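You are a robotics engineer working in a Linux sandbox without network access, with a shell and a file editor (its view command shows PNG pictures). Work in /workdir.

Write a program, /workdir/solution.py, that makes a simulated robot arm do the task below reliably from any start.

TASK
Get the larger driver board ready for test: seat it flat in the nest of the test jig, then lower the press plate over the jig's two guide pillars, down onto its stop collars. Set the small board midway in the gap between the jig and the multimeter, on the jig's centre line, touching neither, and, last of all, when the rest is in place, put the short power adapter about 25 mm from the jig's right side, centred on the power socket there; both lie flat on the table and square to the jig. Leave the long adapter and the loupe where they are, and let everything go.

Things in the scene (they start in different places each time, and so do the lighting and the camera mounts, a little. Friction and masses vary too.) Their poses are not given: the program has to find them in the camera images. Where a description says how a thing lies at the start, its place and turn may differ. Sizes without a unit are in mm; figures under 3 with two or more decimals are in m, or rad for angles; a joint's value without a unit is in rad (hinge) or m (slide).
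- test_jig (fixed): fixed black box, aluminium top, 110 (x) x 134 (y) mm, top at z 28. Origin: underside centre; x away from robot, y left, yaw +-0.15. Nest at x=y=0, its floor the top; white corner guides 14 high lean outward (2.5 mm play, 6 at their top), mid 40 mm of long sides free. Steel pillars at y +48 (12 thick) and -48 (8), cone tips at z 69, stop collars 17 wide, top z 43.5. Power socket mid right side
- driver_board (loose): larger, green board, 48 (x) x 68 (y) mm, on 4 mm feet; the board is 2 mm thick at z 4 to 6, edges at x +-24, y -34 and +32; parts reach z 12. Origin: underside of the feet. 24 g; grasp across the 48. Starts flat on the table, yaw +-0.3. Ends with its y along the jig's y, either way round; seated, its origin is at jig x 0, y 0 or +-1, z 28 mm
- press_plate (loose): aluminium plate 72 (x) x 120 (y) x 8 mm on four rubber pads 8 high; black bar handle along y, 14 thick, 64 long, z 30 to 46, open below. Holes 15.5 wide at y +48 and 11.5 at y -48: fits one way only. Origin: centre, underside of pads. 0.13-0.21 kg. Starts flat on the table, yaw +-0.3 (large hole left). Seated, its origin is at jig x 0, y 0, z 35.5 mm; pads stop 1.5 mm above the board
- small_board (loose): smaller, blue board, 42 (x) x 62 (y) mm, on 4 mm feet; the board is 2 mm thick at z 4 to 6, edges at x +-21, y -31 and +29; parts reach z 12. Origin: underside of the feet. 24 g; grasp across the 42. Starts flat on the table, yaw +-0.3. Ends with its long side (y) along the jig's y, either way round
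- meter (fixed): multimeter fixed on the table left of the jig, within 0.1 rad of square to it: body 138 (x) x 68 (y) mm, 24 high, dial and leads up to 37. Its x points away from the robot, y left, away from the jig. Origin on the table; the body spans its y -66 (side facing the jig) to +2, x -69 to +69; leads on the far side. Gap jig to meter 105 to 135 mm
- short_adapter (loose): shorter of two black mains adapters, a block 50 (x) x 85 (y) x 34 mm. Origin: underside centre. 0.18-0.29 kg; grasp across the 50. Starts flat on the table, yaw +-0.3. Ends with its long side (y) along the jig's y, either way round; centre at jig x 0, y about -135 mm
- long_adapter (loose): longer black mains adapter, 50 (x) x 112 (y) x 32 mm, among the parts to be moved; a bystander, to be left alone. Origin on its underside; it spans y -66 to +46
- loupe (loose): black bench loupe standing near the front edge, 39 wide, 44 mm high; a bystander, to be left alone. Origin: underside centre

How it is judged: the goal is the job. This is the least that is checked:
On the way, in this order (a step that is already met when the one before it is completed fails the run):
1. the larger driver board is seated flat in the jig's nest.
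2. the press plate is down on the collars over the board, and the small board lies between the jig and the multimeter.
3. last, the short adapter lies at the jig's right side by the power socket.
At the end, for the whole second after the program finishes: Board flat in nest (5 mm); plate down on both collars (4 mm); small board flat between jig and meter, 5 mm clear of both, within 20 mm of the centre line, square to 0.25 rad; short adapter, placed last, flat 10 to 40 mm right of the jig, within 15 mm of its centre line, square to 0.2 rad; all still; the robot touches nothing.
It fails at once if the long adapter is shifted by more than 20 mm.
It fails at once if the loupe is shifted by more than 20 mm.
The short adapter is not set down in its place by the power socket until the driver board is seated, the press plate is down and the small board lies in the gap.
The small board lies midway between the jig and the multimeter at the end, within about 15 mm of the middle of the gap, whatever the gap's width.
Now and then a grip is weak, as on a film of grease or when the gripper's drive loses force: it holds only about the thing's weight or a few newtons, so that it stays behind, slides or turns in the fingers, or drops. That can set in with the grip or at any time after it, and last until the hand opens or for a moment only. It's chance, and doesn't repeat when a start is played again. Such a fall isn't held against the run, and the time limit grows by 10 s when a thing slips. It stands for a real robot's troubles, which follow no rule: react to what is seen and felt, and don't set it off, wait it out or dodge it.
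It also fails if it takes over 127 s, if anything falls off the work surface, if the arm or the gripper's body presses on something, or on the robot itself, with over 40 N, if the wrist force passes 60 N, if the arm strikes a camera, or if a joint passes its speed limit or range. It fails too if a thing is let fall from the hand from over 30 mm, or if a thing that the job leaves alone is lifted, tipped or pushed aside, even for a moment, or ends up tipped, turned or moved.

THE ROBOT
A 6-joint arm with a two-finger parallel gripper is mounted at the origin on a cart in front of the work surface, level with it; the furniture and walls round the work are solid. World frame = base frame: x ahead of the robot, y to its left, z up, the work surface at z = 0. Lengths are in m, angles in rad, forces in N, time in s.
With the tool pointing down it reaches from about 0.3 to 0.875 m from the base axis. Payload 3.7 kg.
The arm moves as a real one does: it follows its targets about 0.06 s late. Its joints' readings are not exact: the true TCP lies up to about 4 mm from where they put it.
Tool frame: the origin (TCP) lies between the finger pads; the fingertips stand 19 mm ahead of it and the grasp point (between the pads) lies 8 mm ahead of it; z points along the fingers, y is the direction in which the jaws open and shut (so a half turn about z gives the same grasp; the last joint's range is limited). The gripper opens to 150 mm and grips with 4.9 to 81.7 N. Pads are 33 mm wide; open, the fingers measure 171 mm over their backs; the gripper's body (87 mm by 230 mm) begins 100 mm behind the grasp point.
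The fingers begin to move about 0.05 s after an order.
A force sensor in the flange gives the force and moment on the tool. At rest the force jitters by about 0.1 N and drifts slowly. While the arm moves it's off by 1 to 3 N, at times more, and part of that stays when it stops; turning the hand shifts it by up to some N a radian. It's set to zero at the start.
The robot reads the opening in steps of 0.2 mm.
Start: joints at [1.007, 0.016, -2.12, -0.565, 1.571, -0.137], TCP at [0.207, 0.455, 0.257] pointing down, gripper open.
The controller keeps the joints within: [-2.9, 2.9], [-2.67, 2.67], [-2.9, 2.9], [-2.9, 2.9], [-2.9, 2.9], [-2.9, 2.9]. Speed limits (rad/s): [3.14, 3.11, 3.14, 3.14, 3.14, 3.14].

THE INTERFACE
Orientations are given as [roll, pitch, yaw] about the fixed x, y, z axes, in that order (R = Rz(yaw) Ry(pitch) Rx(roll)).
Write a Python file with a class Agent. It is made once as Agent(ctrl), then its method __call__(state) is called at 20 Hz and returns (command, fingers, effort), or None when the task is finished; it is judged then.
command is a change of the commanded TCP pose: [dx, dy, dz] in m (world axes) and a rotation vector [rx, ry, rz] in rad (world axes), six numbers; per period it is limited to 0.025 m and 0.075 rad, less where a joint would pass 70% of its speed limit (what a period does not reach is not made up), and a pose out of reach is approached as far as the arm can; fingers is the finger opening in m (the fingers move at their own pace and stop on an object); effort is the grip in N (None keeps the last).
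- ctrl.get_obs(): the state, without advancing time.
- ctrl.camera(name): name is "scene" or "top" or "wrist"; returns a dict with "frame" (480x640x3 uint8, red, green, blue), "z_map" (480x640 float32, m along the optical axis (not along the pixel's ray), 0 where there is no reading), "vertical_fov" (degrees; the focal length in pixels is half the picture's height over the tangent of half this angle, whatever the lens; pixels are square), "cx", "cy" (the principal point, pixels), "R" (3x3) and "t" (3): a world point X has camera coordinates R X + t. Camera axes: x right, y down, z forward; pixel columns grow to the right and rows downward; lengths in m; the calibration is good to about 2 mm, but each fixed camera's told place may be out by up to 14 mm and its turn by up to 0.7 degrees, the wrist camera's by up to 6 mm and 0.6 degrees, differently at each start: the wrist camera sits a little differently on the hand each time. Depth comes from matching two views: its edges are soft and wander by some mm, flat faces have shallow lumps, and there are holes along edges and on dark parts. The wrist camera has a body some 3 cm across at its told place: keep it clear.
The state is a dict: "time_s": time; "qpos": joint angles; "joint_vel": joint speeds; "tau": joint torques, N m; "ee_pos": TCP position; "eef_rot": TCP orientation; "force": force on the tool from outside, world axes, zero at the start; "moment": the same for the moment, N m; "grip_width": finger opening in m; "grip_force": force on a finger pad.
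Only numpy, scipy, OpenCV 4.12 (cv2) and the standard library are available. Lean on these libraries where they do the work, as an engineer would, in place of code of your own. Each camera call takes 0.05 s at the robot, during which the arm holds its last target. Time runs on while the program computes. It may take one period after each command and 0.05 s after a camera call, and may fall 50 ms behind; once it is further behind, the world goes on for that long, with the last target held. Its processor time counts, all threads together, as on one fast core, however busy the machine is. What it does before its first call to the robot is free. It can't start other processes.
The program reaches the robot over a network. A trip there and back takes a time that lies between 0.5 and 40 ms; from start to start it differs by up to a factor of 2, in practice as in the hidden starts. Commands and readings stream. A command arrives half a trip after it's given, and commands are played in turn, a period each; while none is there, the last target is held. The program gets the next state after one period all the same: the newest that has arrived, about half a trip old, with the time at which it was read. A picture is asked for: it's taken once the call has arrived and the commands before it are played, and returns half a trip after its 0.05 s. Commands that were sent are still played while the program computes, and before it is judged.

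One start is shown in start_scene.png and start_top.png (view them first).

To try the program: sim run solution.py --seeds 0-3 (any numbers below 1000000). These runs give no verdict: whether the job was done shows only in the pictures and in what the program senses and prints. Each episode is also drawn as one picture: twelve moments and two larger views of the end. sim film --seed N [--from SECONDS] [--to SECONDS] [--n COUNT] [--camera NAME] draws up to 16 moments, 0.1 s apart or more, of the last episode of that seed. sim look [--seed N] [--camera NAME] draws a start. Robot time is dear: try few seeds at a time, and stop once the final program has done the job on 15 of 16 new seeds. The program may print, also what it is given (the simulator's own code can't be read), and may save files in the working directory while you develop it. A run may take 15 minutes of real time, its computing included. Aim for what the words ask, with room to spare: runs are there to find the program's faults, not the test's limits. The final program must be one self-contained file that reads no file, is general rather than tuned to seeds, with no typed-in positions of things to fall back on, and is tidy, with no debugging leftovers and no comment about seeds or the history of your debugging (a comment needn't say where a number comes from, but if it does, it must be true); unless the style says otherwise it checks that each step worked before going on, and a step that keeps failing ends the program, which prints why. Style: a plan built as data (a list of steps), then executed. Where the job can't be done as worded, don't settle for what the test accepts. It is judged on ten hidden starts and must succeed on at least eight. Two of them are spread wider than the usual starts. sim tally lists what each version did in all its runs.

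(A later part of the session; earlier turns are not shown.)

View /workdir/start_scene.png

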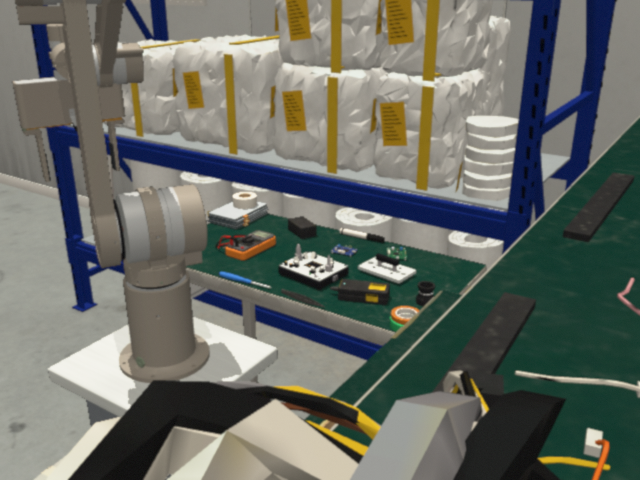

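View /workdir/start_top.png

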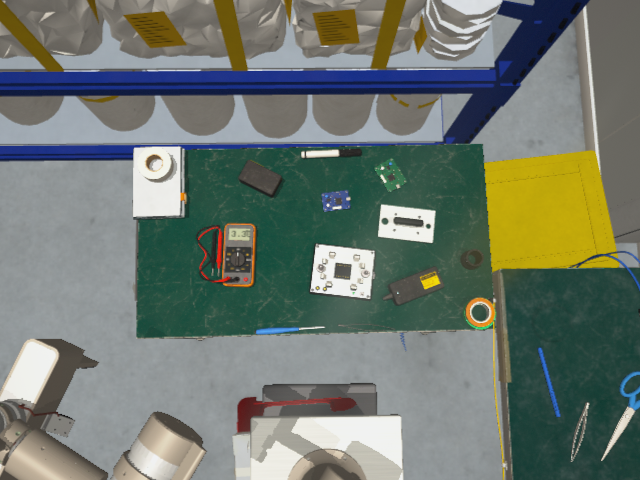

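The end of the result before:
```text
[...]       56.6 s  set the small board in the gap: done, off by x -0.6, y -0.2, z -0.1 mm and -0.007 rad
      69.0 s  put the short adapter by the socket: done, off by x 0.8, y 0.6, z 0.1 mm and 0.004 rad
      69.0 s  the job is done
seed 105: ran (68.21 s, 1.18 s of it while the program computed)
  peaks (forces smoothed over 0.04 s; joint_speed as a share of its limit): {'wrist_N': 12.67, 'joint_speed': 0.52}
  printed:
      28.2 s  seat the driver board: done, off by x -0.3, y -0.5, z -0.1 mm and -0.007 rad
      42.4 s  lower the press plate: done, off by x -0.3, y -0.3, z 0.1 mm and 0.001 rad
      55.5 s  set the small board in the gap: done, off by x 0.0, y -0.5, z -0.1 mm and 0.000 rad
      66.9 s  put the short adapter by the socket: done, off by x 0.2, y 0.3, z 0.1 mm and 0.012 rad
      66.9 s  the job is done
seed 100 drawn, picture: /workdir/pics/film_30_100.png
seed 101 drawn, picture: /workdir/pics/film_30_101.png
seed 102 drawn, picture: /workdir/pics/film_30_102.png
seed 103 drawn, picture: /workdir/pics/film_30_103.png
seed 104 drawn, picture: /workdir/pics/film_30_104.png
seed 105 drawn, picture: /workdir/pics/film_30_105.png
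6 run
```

```bash
cd /workdir; python3 -c "
import cv2,numpy as np
cv2.imwrite('pics/t.png',np.vstack([np.hstack([cv2.imread('pics/film_30_%d.png'%s)[675:] for s in p]) for p in ((100,101),(102,103),(104,105))]))"
```

View /workdir/pics/t.png

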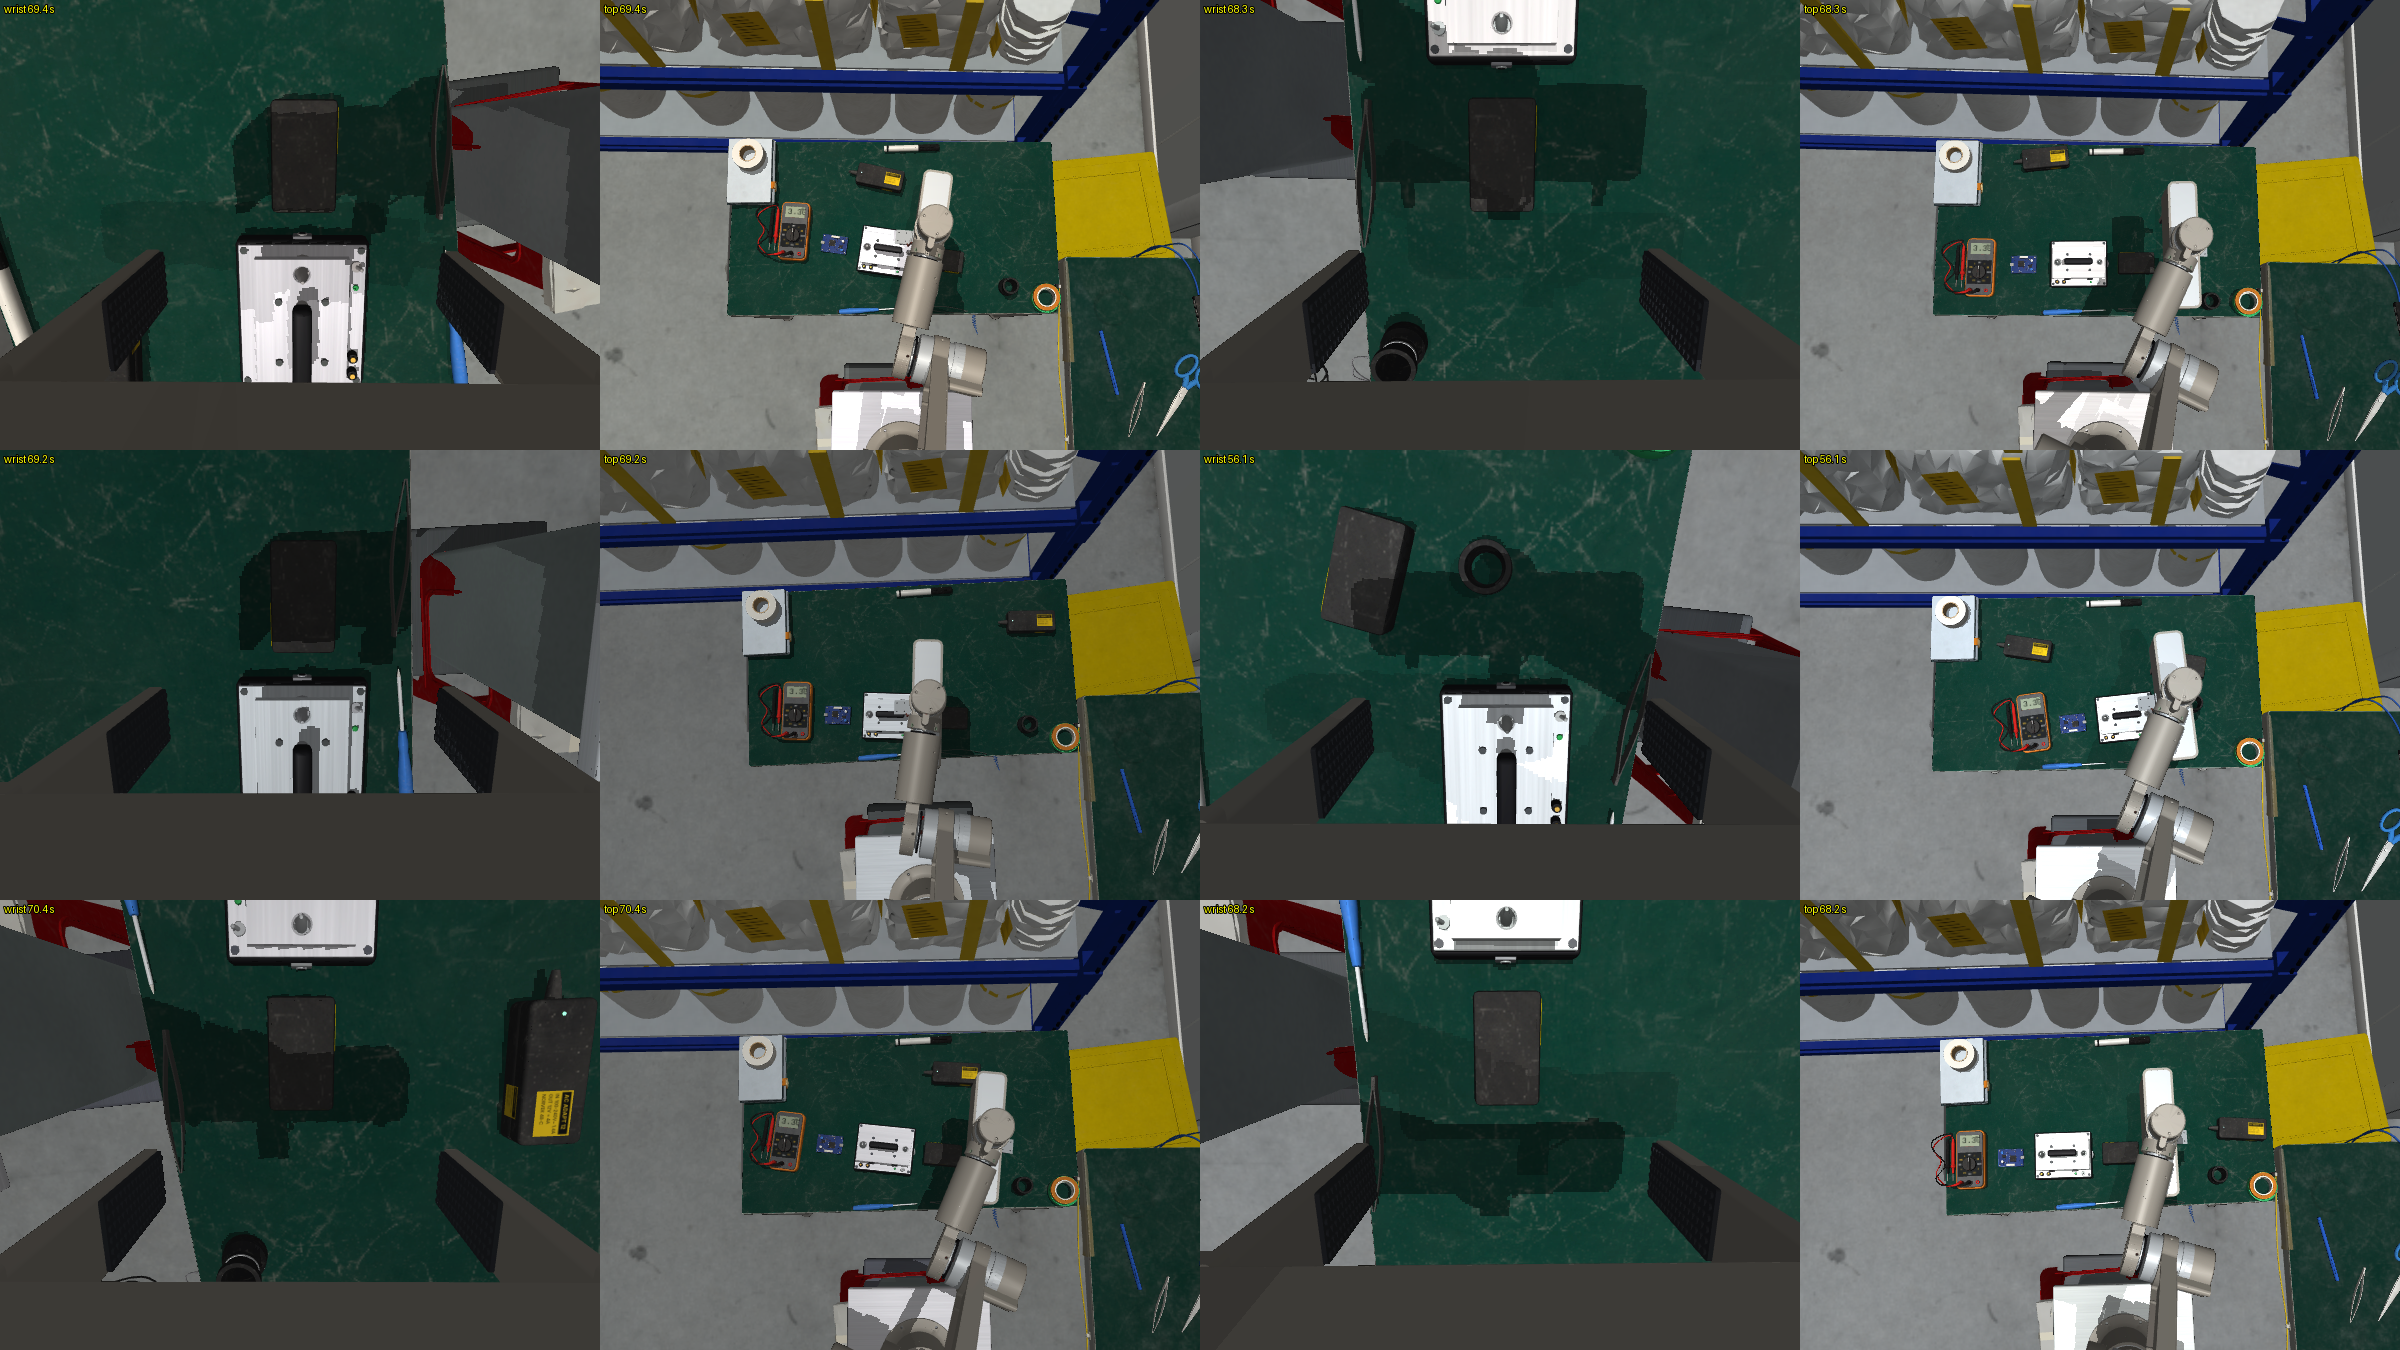

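```bash
cd /workdir; sim run solution.py --seeds 106-110 | grep -v -E "survey the bench: done|calibrate.*done|find the things: done|printed|drawn"; sim run solution.py --seeds 111-115 | grep -v -E "survey the bench: done|calibrate.*done|find the things: done|printed|drawn"; ls pics | grep -E "_1(0[6-9]|1.)\.png"
```

```text
seed 106: ran (75.58 s, 1.13 s of it while the program computed)
  peaks (forces smoothed over 0.04 s; joint_speed as a share of its limit): {'wrist_N': 15.62, 'joint_speed': 0.48}
      26.1 s  seat the driver board: done, off by x 0.2, y -0.2, z -0.4 mm and -0.001 rad
      31.7 s  lower the press plate: it is sliding out of the fingers
      48.8 s  lower the press plate: done, off by x 0.8, y -0.2, z -0.1 mm and -0.000 rad
      61.2 s  set the small board in the gap: done, off by x -0.3, y 0.2, z -0.2 mm and -0.001 rad
      74.2 s  put the short adapter by the socket: done, off by x 0.4, y 0.5, z -0.1 mm and 0.002 rad
      74.2 s  the job is done
seed 107: ran (66.86 s, 1.38 s of it while the program computed)
  peaks (forces smoothed over 0.04 s; joint_speed as a share of its limit): {'wrist_N': 12.13, 'joint_speed': 0.5}
      25.0 s  seat the driver board: done, off by x 0.4, y 0.4, z -0.2 mm and -0.006 rad
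      38.5 s  lower the press plate: done, off by x 0.1, y 0.2, z 0.1 mm and -0.003 rad
      53.3 s  set the small board in the gap: done, off by x 0.8, y -0.7, z -0.1 mm and -0.012 rad
      65.5 s  put the short adapter by the socket: done, off by x 1.1, y -0.2, z -0.0 mm and 0.005 rad
      65.5 s  the job is done
seed 108: ran (75.94 s, 1.21 s of it while the program computed)
  peaks (forces smoothed over 0.04 s; joint_speed as a share of its limit): {'wrist_N': 12.85, 'joint_speed': 0.53}
      25.7 s  seat the driver board: done, off by x -0.9, y 0.2, z -0.2 mm and 0.017 rad
      30.5 s  lower the press plate: the grip has gone weak
      48.0 s  lower the press plate: done, off by x 0.6, y 0.6, z 0.0 mm and 0.005 rad
      61.6 s  set the small board in the gap: done, off by x -0.8, y -0.3, z -0.2 mm and 0.004 rad
      74.5 s  put the short adapter by the socket: done, off by x 0.2, y -0.7, z 0.1 mm and 0.003 rad
      74.5 s  the job is done
seed 109: ran (67.34 s, 1.46 s of it while the program computed)
  peaks (forces smoothed over 0.04 s; joint_speed as a share of its limit): {'wrist_N': 16.12, 'joint_speed': 0.52}
      27.4 s  seat the driver board: done, off by x 1.3, y -0.3, z -0.3 mm and 0.012 rad
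      40.5 s  lower the press plate: done, off by x 0.5, y -0.0, z -0.1 mm and -0.006 rad
      54.6 s  set the small board in the gap: done, off by x 1.9, y 0.0, z -0.1 mm and 0.003 rad
      66.0 s  put the short adapter by the socket: done, off by x 1.8, y 0.6, z -0.0 mm and 0.003 rad
      66.0 s  the job is done
seed 110: ran (69.73 s, 0.99 s of it while the program computed)
  peaks (forces smoothed over 0.04 s; joint_speed as a share of its limit): {'wrist_N': 14.66, 'joint_speed': 0.53}
      27.6 s  seat the driver board: done, off by x 0.7, y 0.4, z -0.2 mm and -0.007 rad
      41.5 s  lower the press plate: done, off by x 0.2, y 0.2, z 0.2 mm and -0.000 rad
      55.6 s  set the small board in the gap: done, off by x -0.1, y -0.4, z -0.1 mm and 0.003 rad
      68.4 s  put the short adapter by the socket: done, off by x 0.1, y 0.2, z 0.1 mm and 0.001 rad
      68.4 s  the job is done
5 run
seed 111: ran (66.13 s, 1.43 s of it while the program computed)
  peaks (forces smoothed over 0.04 s; joint_speed as a share of its limit): {'wrist_N': 18.07, 'joint_speed': 0.51}
      26.2 s  seat the driver board: done, off by x 0.5, y 0.5, z -0.2 mm and -0.004 rad
      39.5 s  lower the press plate: done, off by x 0.1, y 0.3, z -0.0 mm and 0.001 rad
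      52.8 s  set the small board in the gap: done, off by x -0.2, y 0.8, z -0.2 mm and -0.008 rad
      64.8 s  put the short adapter by the socket: done, off by x 0.7, y -0.5, z 0.0 mm and 0.003 rad
      64.8 s  the job is done
seed 112: ran (68.76 s, 1.42 s of it while the program computed)
  peaks (forces smoothed over 0.04 s; joint_speed as a share of its limit): {'wrist_N': 16.25, 'joint_speed': 0.56}
      25.1 s  seat the driver board: done, off by x -0.4, y 0.4, z -0.3 mm and 0.017 rad
      40.2 s  lower the press plate: done, off by x 0.3, y 0.1, z -0.1 mm and 0.002 rad
      54.4 s  set the small board in the gap: done, off by x 0.5, y 0.1, z -0.1 mm and -0.003 rad
      67.4 s  put the short adapter by the socket: done, off by x 0.0, y 0.1, z -0.1 mm and -0.010 rad
      67.4 s  the job is done
seed 113: ran (68.93 s, 0.98 s of it while the program computed)
  peaks (forces smoothed over 0.04 s; joint_speed as a share of its limit): {'wrist_N': 18.45, 'joint_speed': 0.6}
      26.1 s  seat the driver board: done, off by x 1.1, y 0.1, z -0.2 mm and -0.014 rad
      40.4 s  lower the press plate: done, off by x 0.7, y 0.3, z 0.1 mm and 0.000 rad
      54.9 s  set the small board in the gap: done, off by x -1.1, y -0.0, z -0.1 mm and -0.018 rad
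      67.6 s  put the short adapter by the socket: done, off by x 0.9, y 0.5, z 0.0 mm and 0.000 rad
      67.6 s  the job is done
seed 114: ran (74.98 s, 0.99 s of it while the program computed)
  peaks (forces smoothed over 0.04 s; joint_speed as a share of its limit): {'wrist_N': 13.54, 'joint_speed': 0.48}
      18.2 s  seat the driver board: the grip has gone weak
      35.7 s  seat the driver board: done, off by x 0.0, y 0.3, z -0.2 mm and 0.007 rad
      49.2 s  lower the press plate: done, off by x 0.0, y -0.1, z 0.1 mm and -0.000 rad
      61.3 s  set the small board in the gap: done, off by x 0.9, y 0.0, z -0.2 mm and 0.007 rad
      73.6 s  put the short adapter by the socket: done, off by x -0.0, y 0.1, z 0.0 mm and -0.003 rad
      73.6 s  the job is done
seed 115: ran (68.64 s, 1.06 s of it while the program computed)
  peaks (forces smoothed over 0.04 s; joint_speed as a share of its limit): {'wrist_N': 16.84, 'joint_speed': 0.43}
      26.1 s  seat the driver board: done, off by x -0.0, y 1.1, z -0.3 mm and 0.001 rad
      41.5 s  lower the press plate: done, off by x 0.5, y 0.0, z -0.0 mm and 0.002 rad
      55.1 s  set the small board in the gap: done, off by x 0.4, y -0.8, z -0.1 mm and 0.006 rad
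      67.3 s  put the short adapter by the socket: done, off by x 0.3, y -1.3, z -0.0 mm and 0.002 rad
      67.3 s  the job is done
5 run
film_35_106.png
film_35_107.png
film_35_108.png
film_35_109.png
film_35_110.png
film_40_111.png
film_40_112.png
film_40_113.png
film_40_114.png
film_40_115.png
```

```bash
cd /workdir; python3 -c "
import cv2,numpy as np,glob
def one(s):
    i=cv2.imread(glob.glob('pics/film_*_%d.png'%s)[0])[675:]
    o=np.hstack([i[:400,130:480],cv2.resize(i[125:335,700:1100],(762,400))]);cv2.putText(o,str(s),(5,30),0,1,(0,0,255),2);return o
cv2.imwrite('pics/t.png',np.vstack([np.hstack([one(s),one(s+1)]) for s in range(106,116,2)]))"; sim tally; grep -n -i -E "seed|debug|open\(|pickle" solution.py; wc -l solution.py
```

View /workdir/pics/t.png

```text
version 1, probe.py: 1 runs, on seeds 0; peak wrist force 0 N, highest fall 0 mm, largest shift of a thing to be left alone 0 mm
version 2, probe.py: 3 runs, on seeds 0,9,12; peak wrist force 2 N, highest fall 0 mm, largest shift of a thing to be left alone 0 mm
version 3, dev.py: 1 runs, on seeds 0; peak wrist force 17 N, highest fall 0 mm, largest shift of a thing to be left alone 0 mm
version 4, dev.py: 4 runs, on seeds 13,22-23,58; peak wrist force 35 N, highest fall 0 mm, largest shift of a thing to be left alone 0 mm
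version 5, dev.py: 3 runs, on seeds 1-3; peak wrist force 38 N, highest fall 42 mm, largest shift of a thing to be left alone 0 mm
version 6, dev.py: 4 runs, on seeds 3,20,52,71; peak wrist force 2 N, highest fall 0 mm, largest shift of a thing to be left alone 0 mm
version 7, dev.py: 3 runs, on seeds 4-5,71; peak wrist force 19 N, highest fall 22 mm, largest shift of a thing to be left alone 0 mm
version 8, dev.py: 2 runs, on seeds 6,18; peak wrist force 20 N, highest fall 29 mm, largest shift of a thing to be left alone 0 mm
version 9, dev.py: 3 runs, on seeds 5,7-8; peak wrist force 22 N, highest fall 40 mm, largest shift of a thing to be left alone 0 mm
version 10, solution.py as it stands: 16 runs, on seeds 100-115; peak wrist force 18 N, highest fall 0 mm, largest shift of a thing to be left alone 0 mm
1040 solution.py
```

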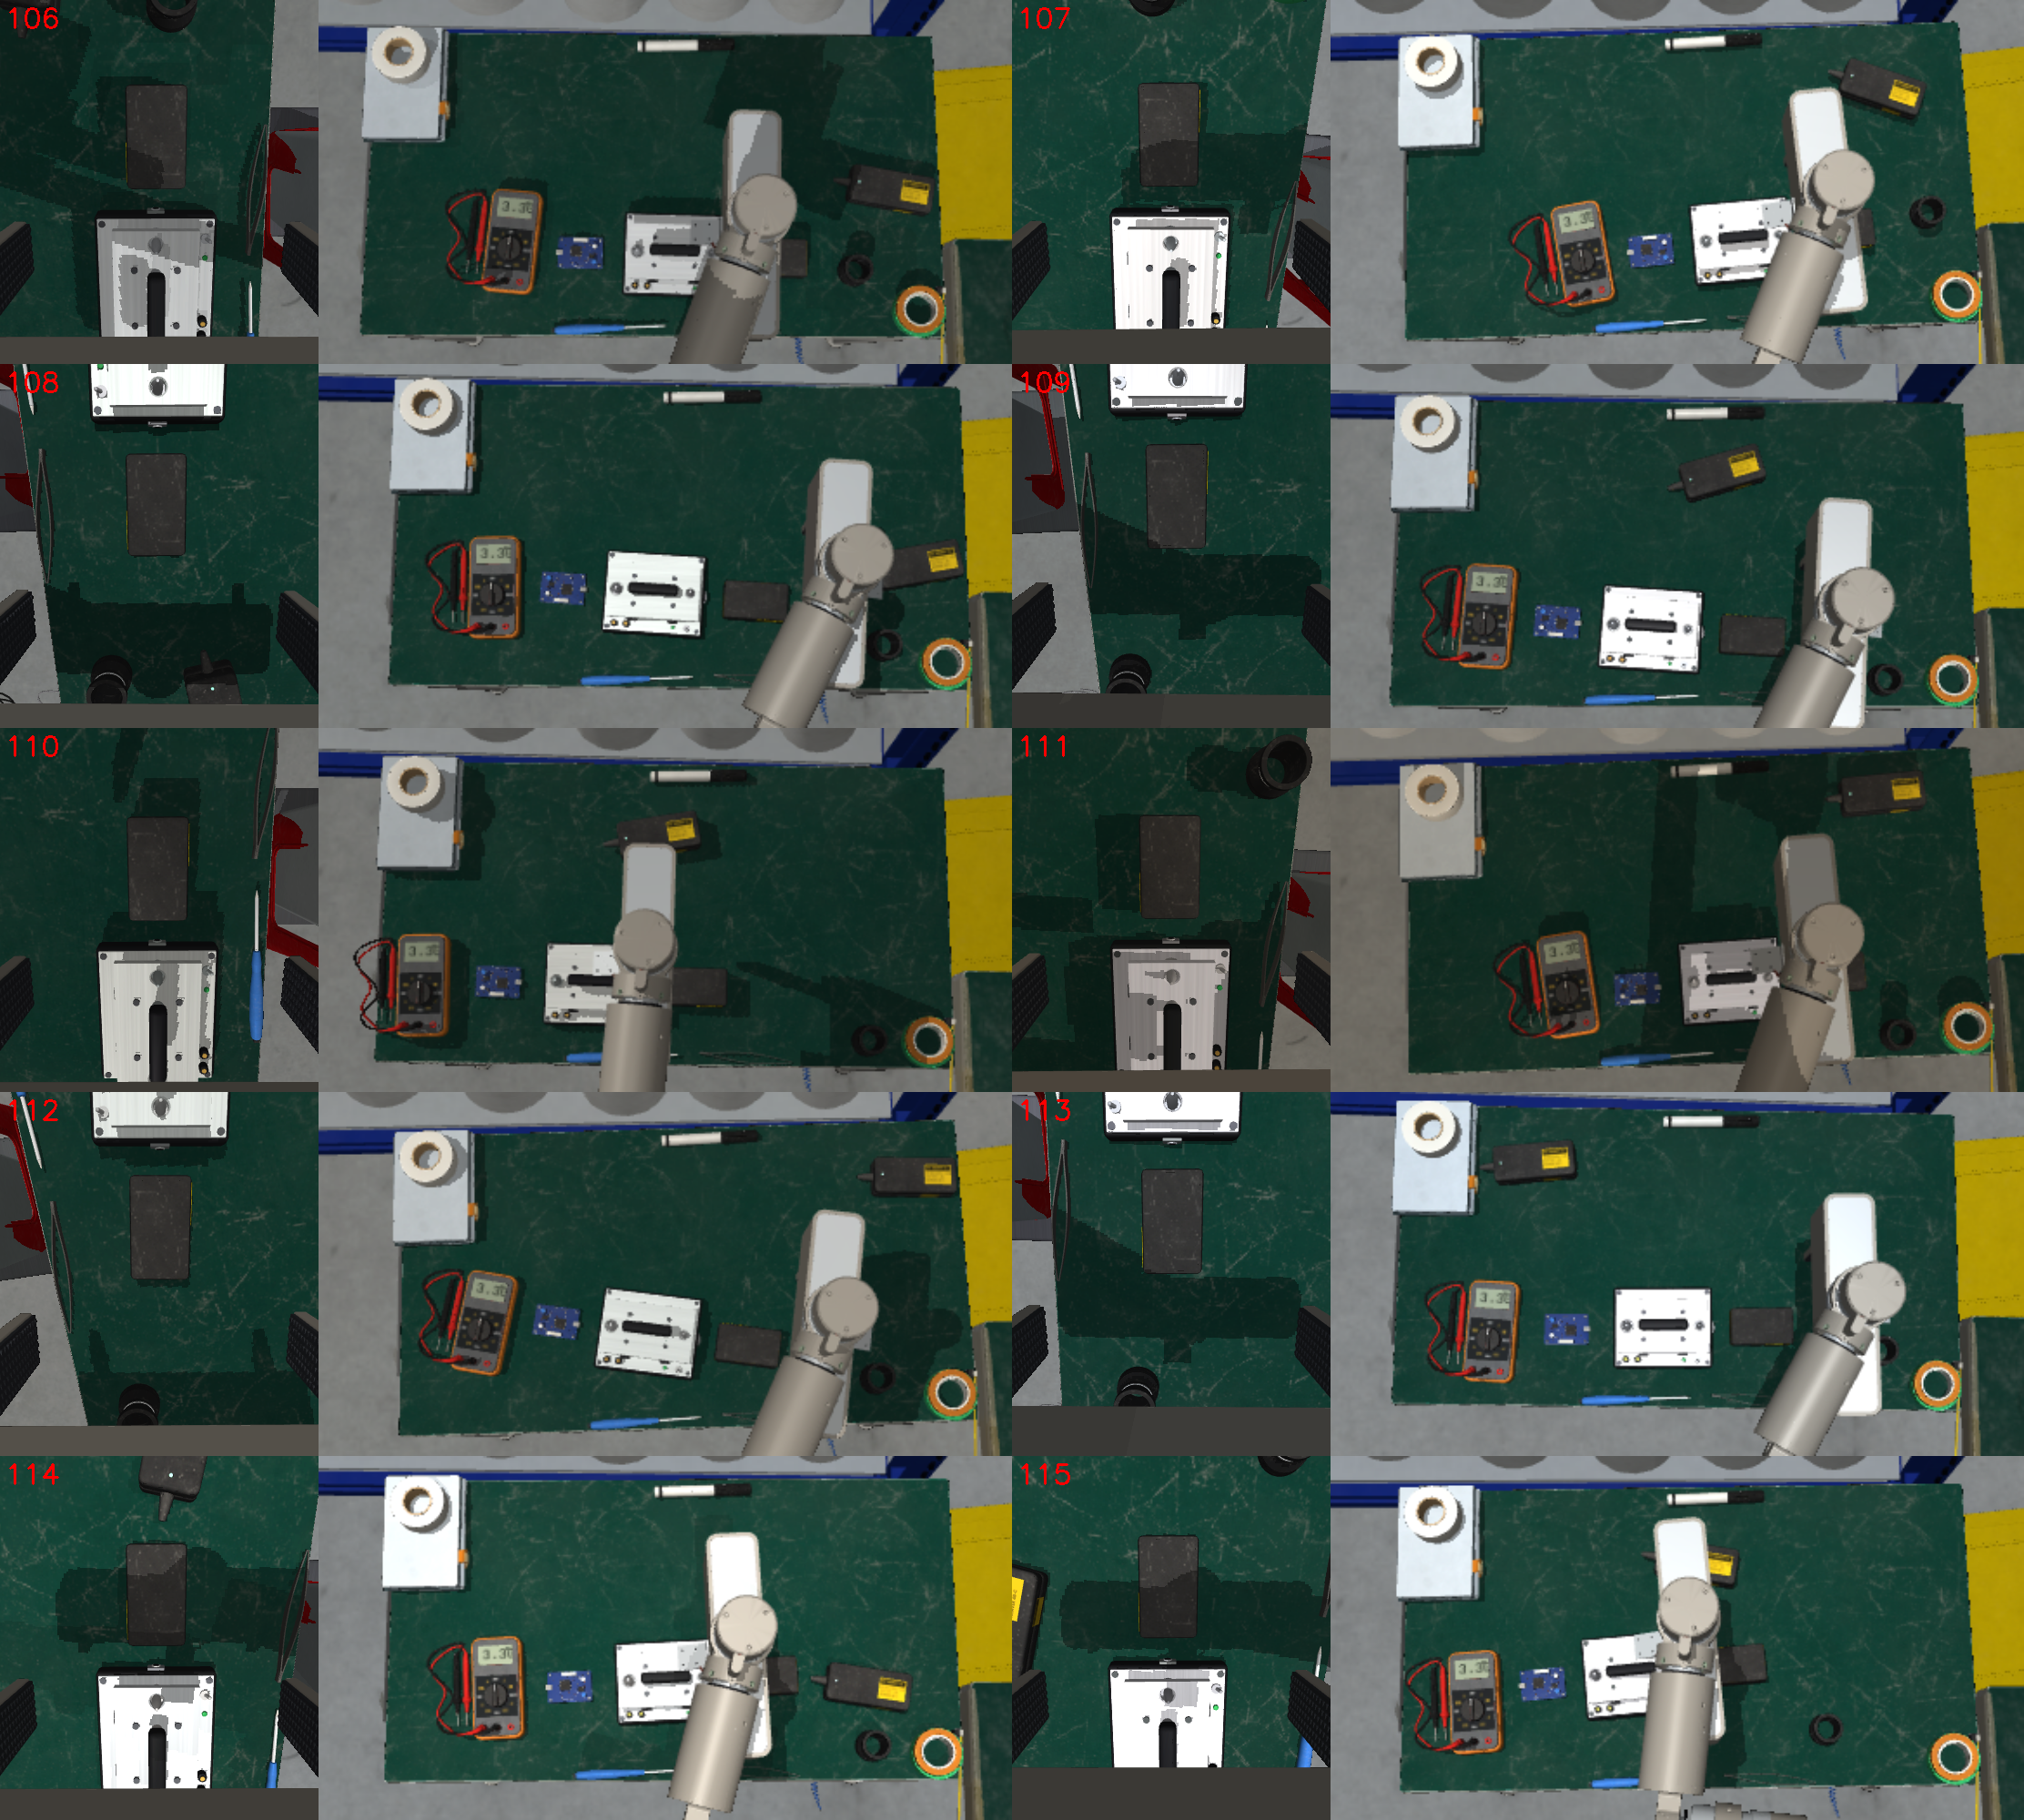

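```bash
cd /workdir; rm -rf data looks __pycache__ probe.py dev.py tail.py inject.py off*.py show*.py rep.py; ls; sim tally | tail -1
```

```text
pics
solution.py
start_scene.png
start_top.png
version 10, solution.py as it stands: 16 runs, on seeds 100-115; peak wrist force 18 N, highest fall 0 mm, largest shift of a thing to be left alone 0 mm
```

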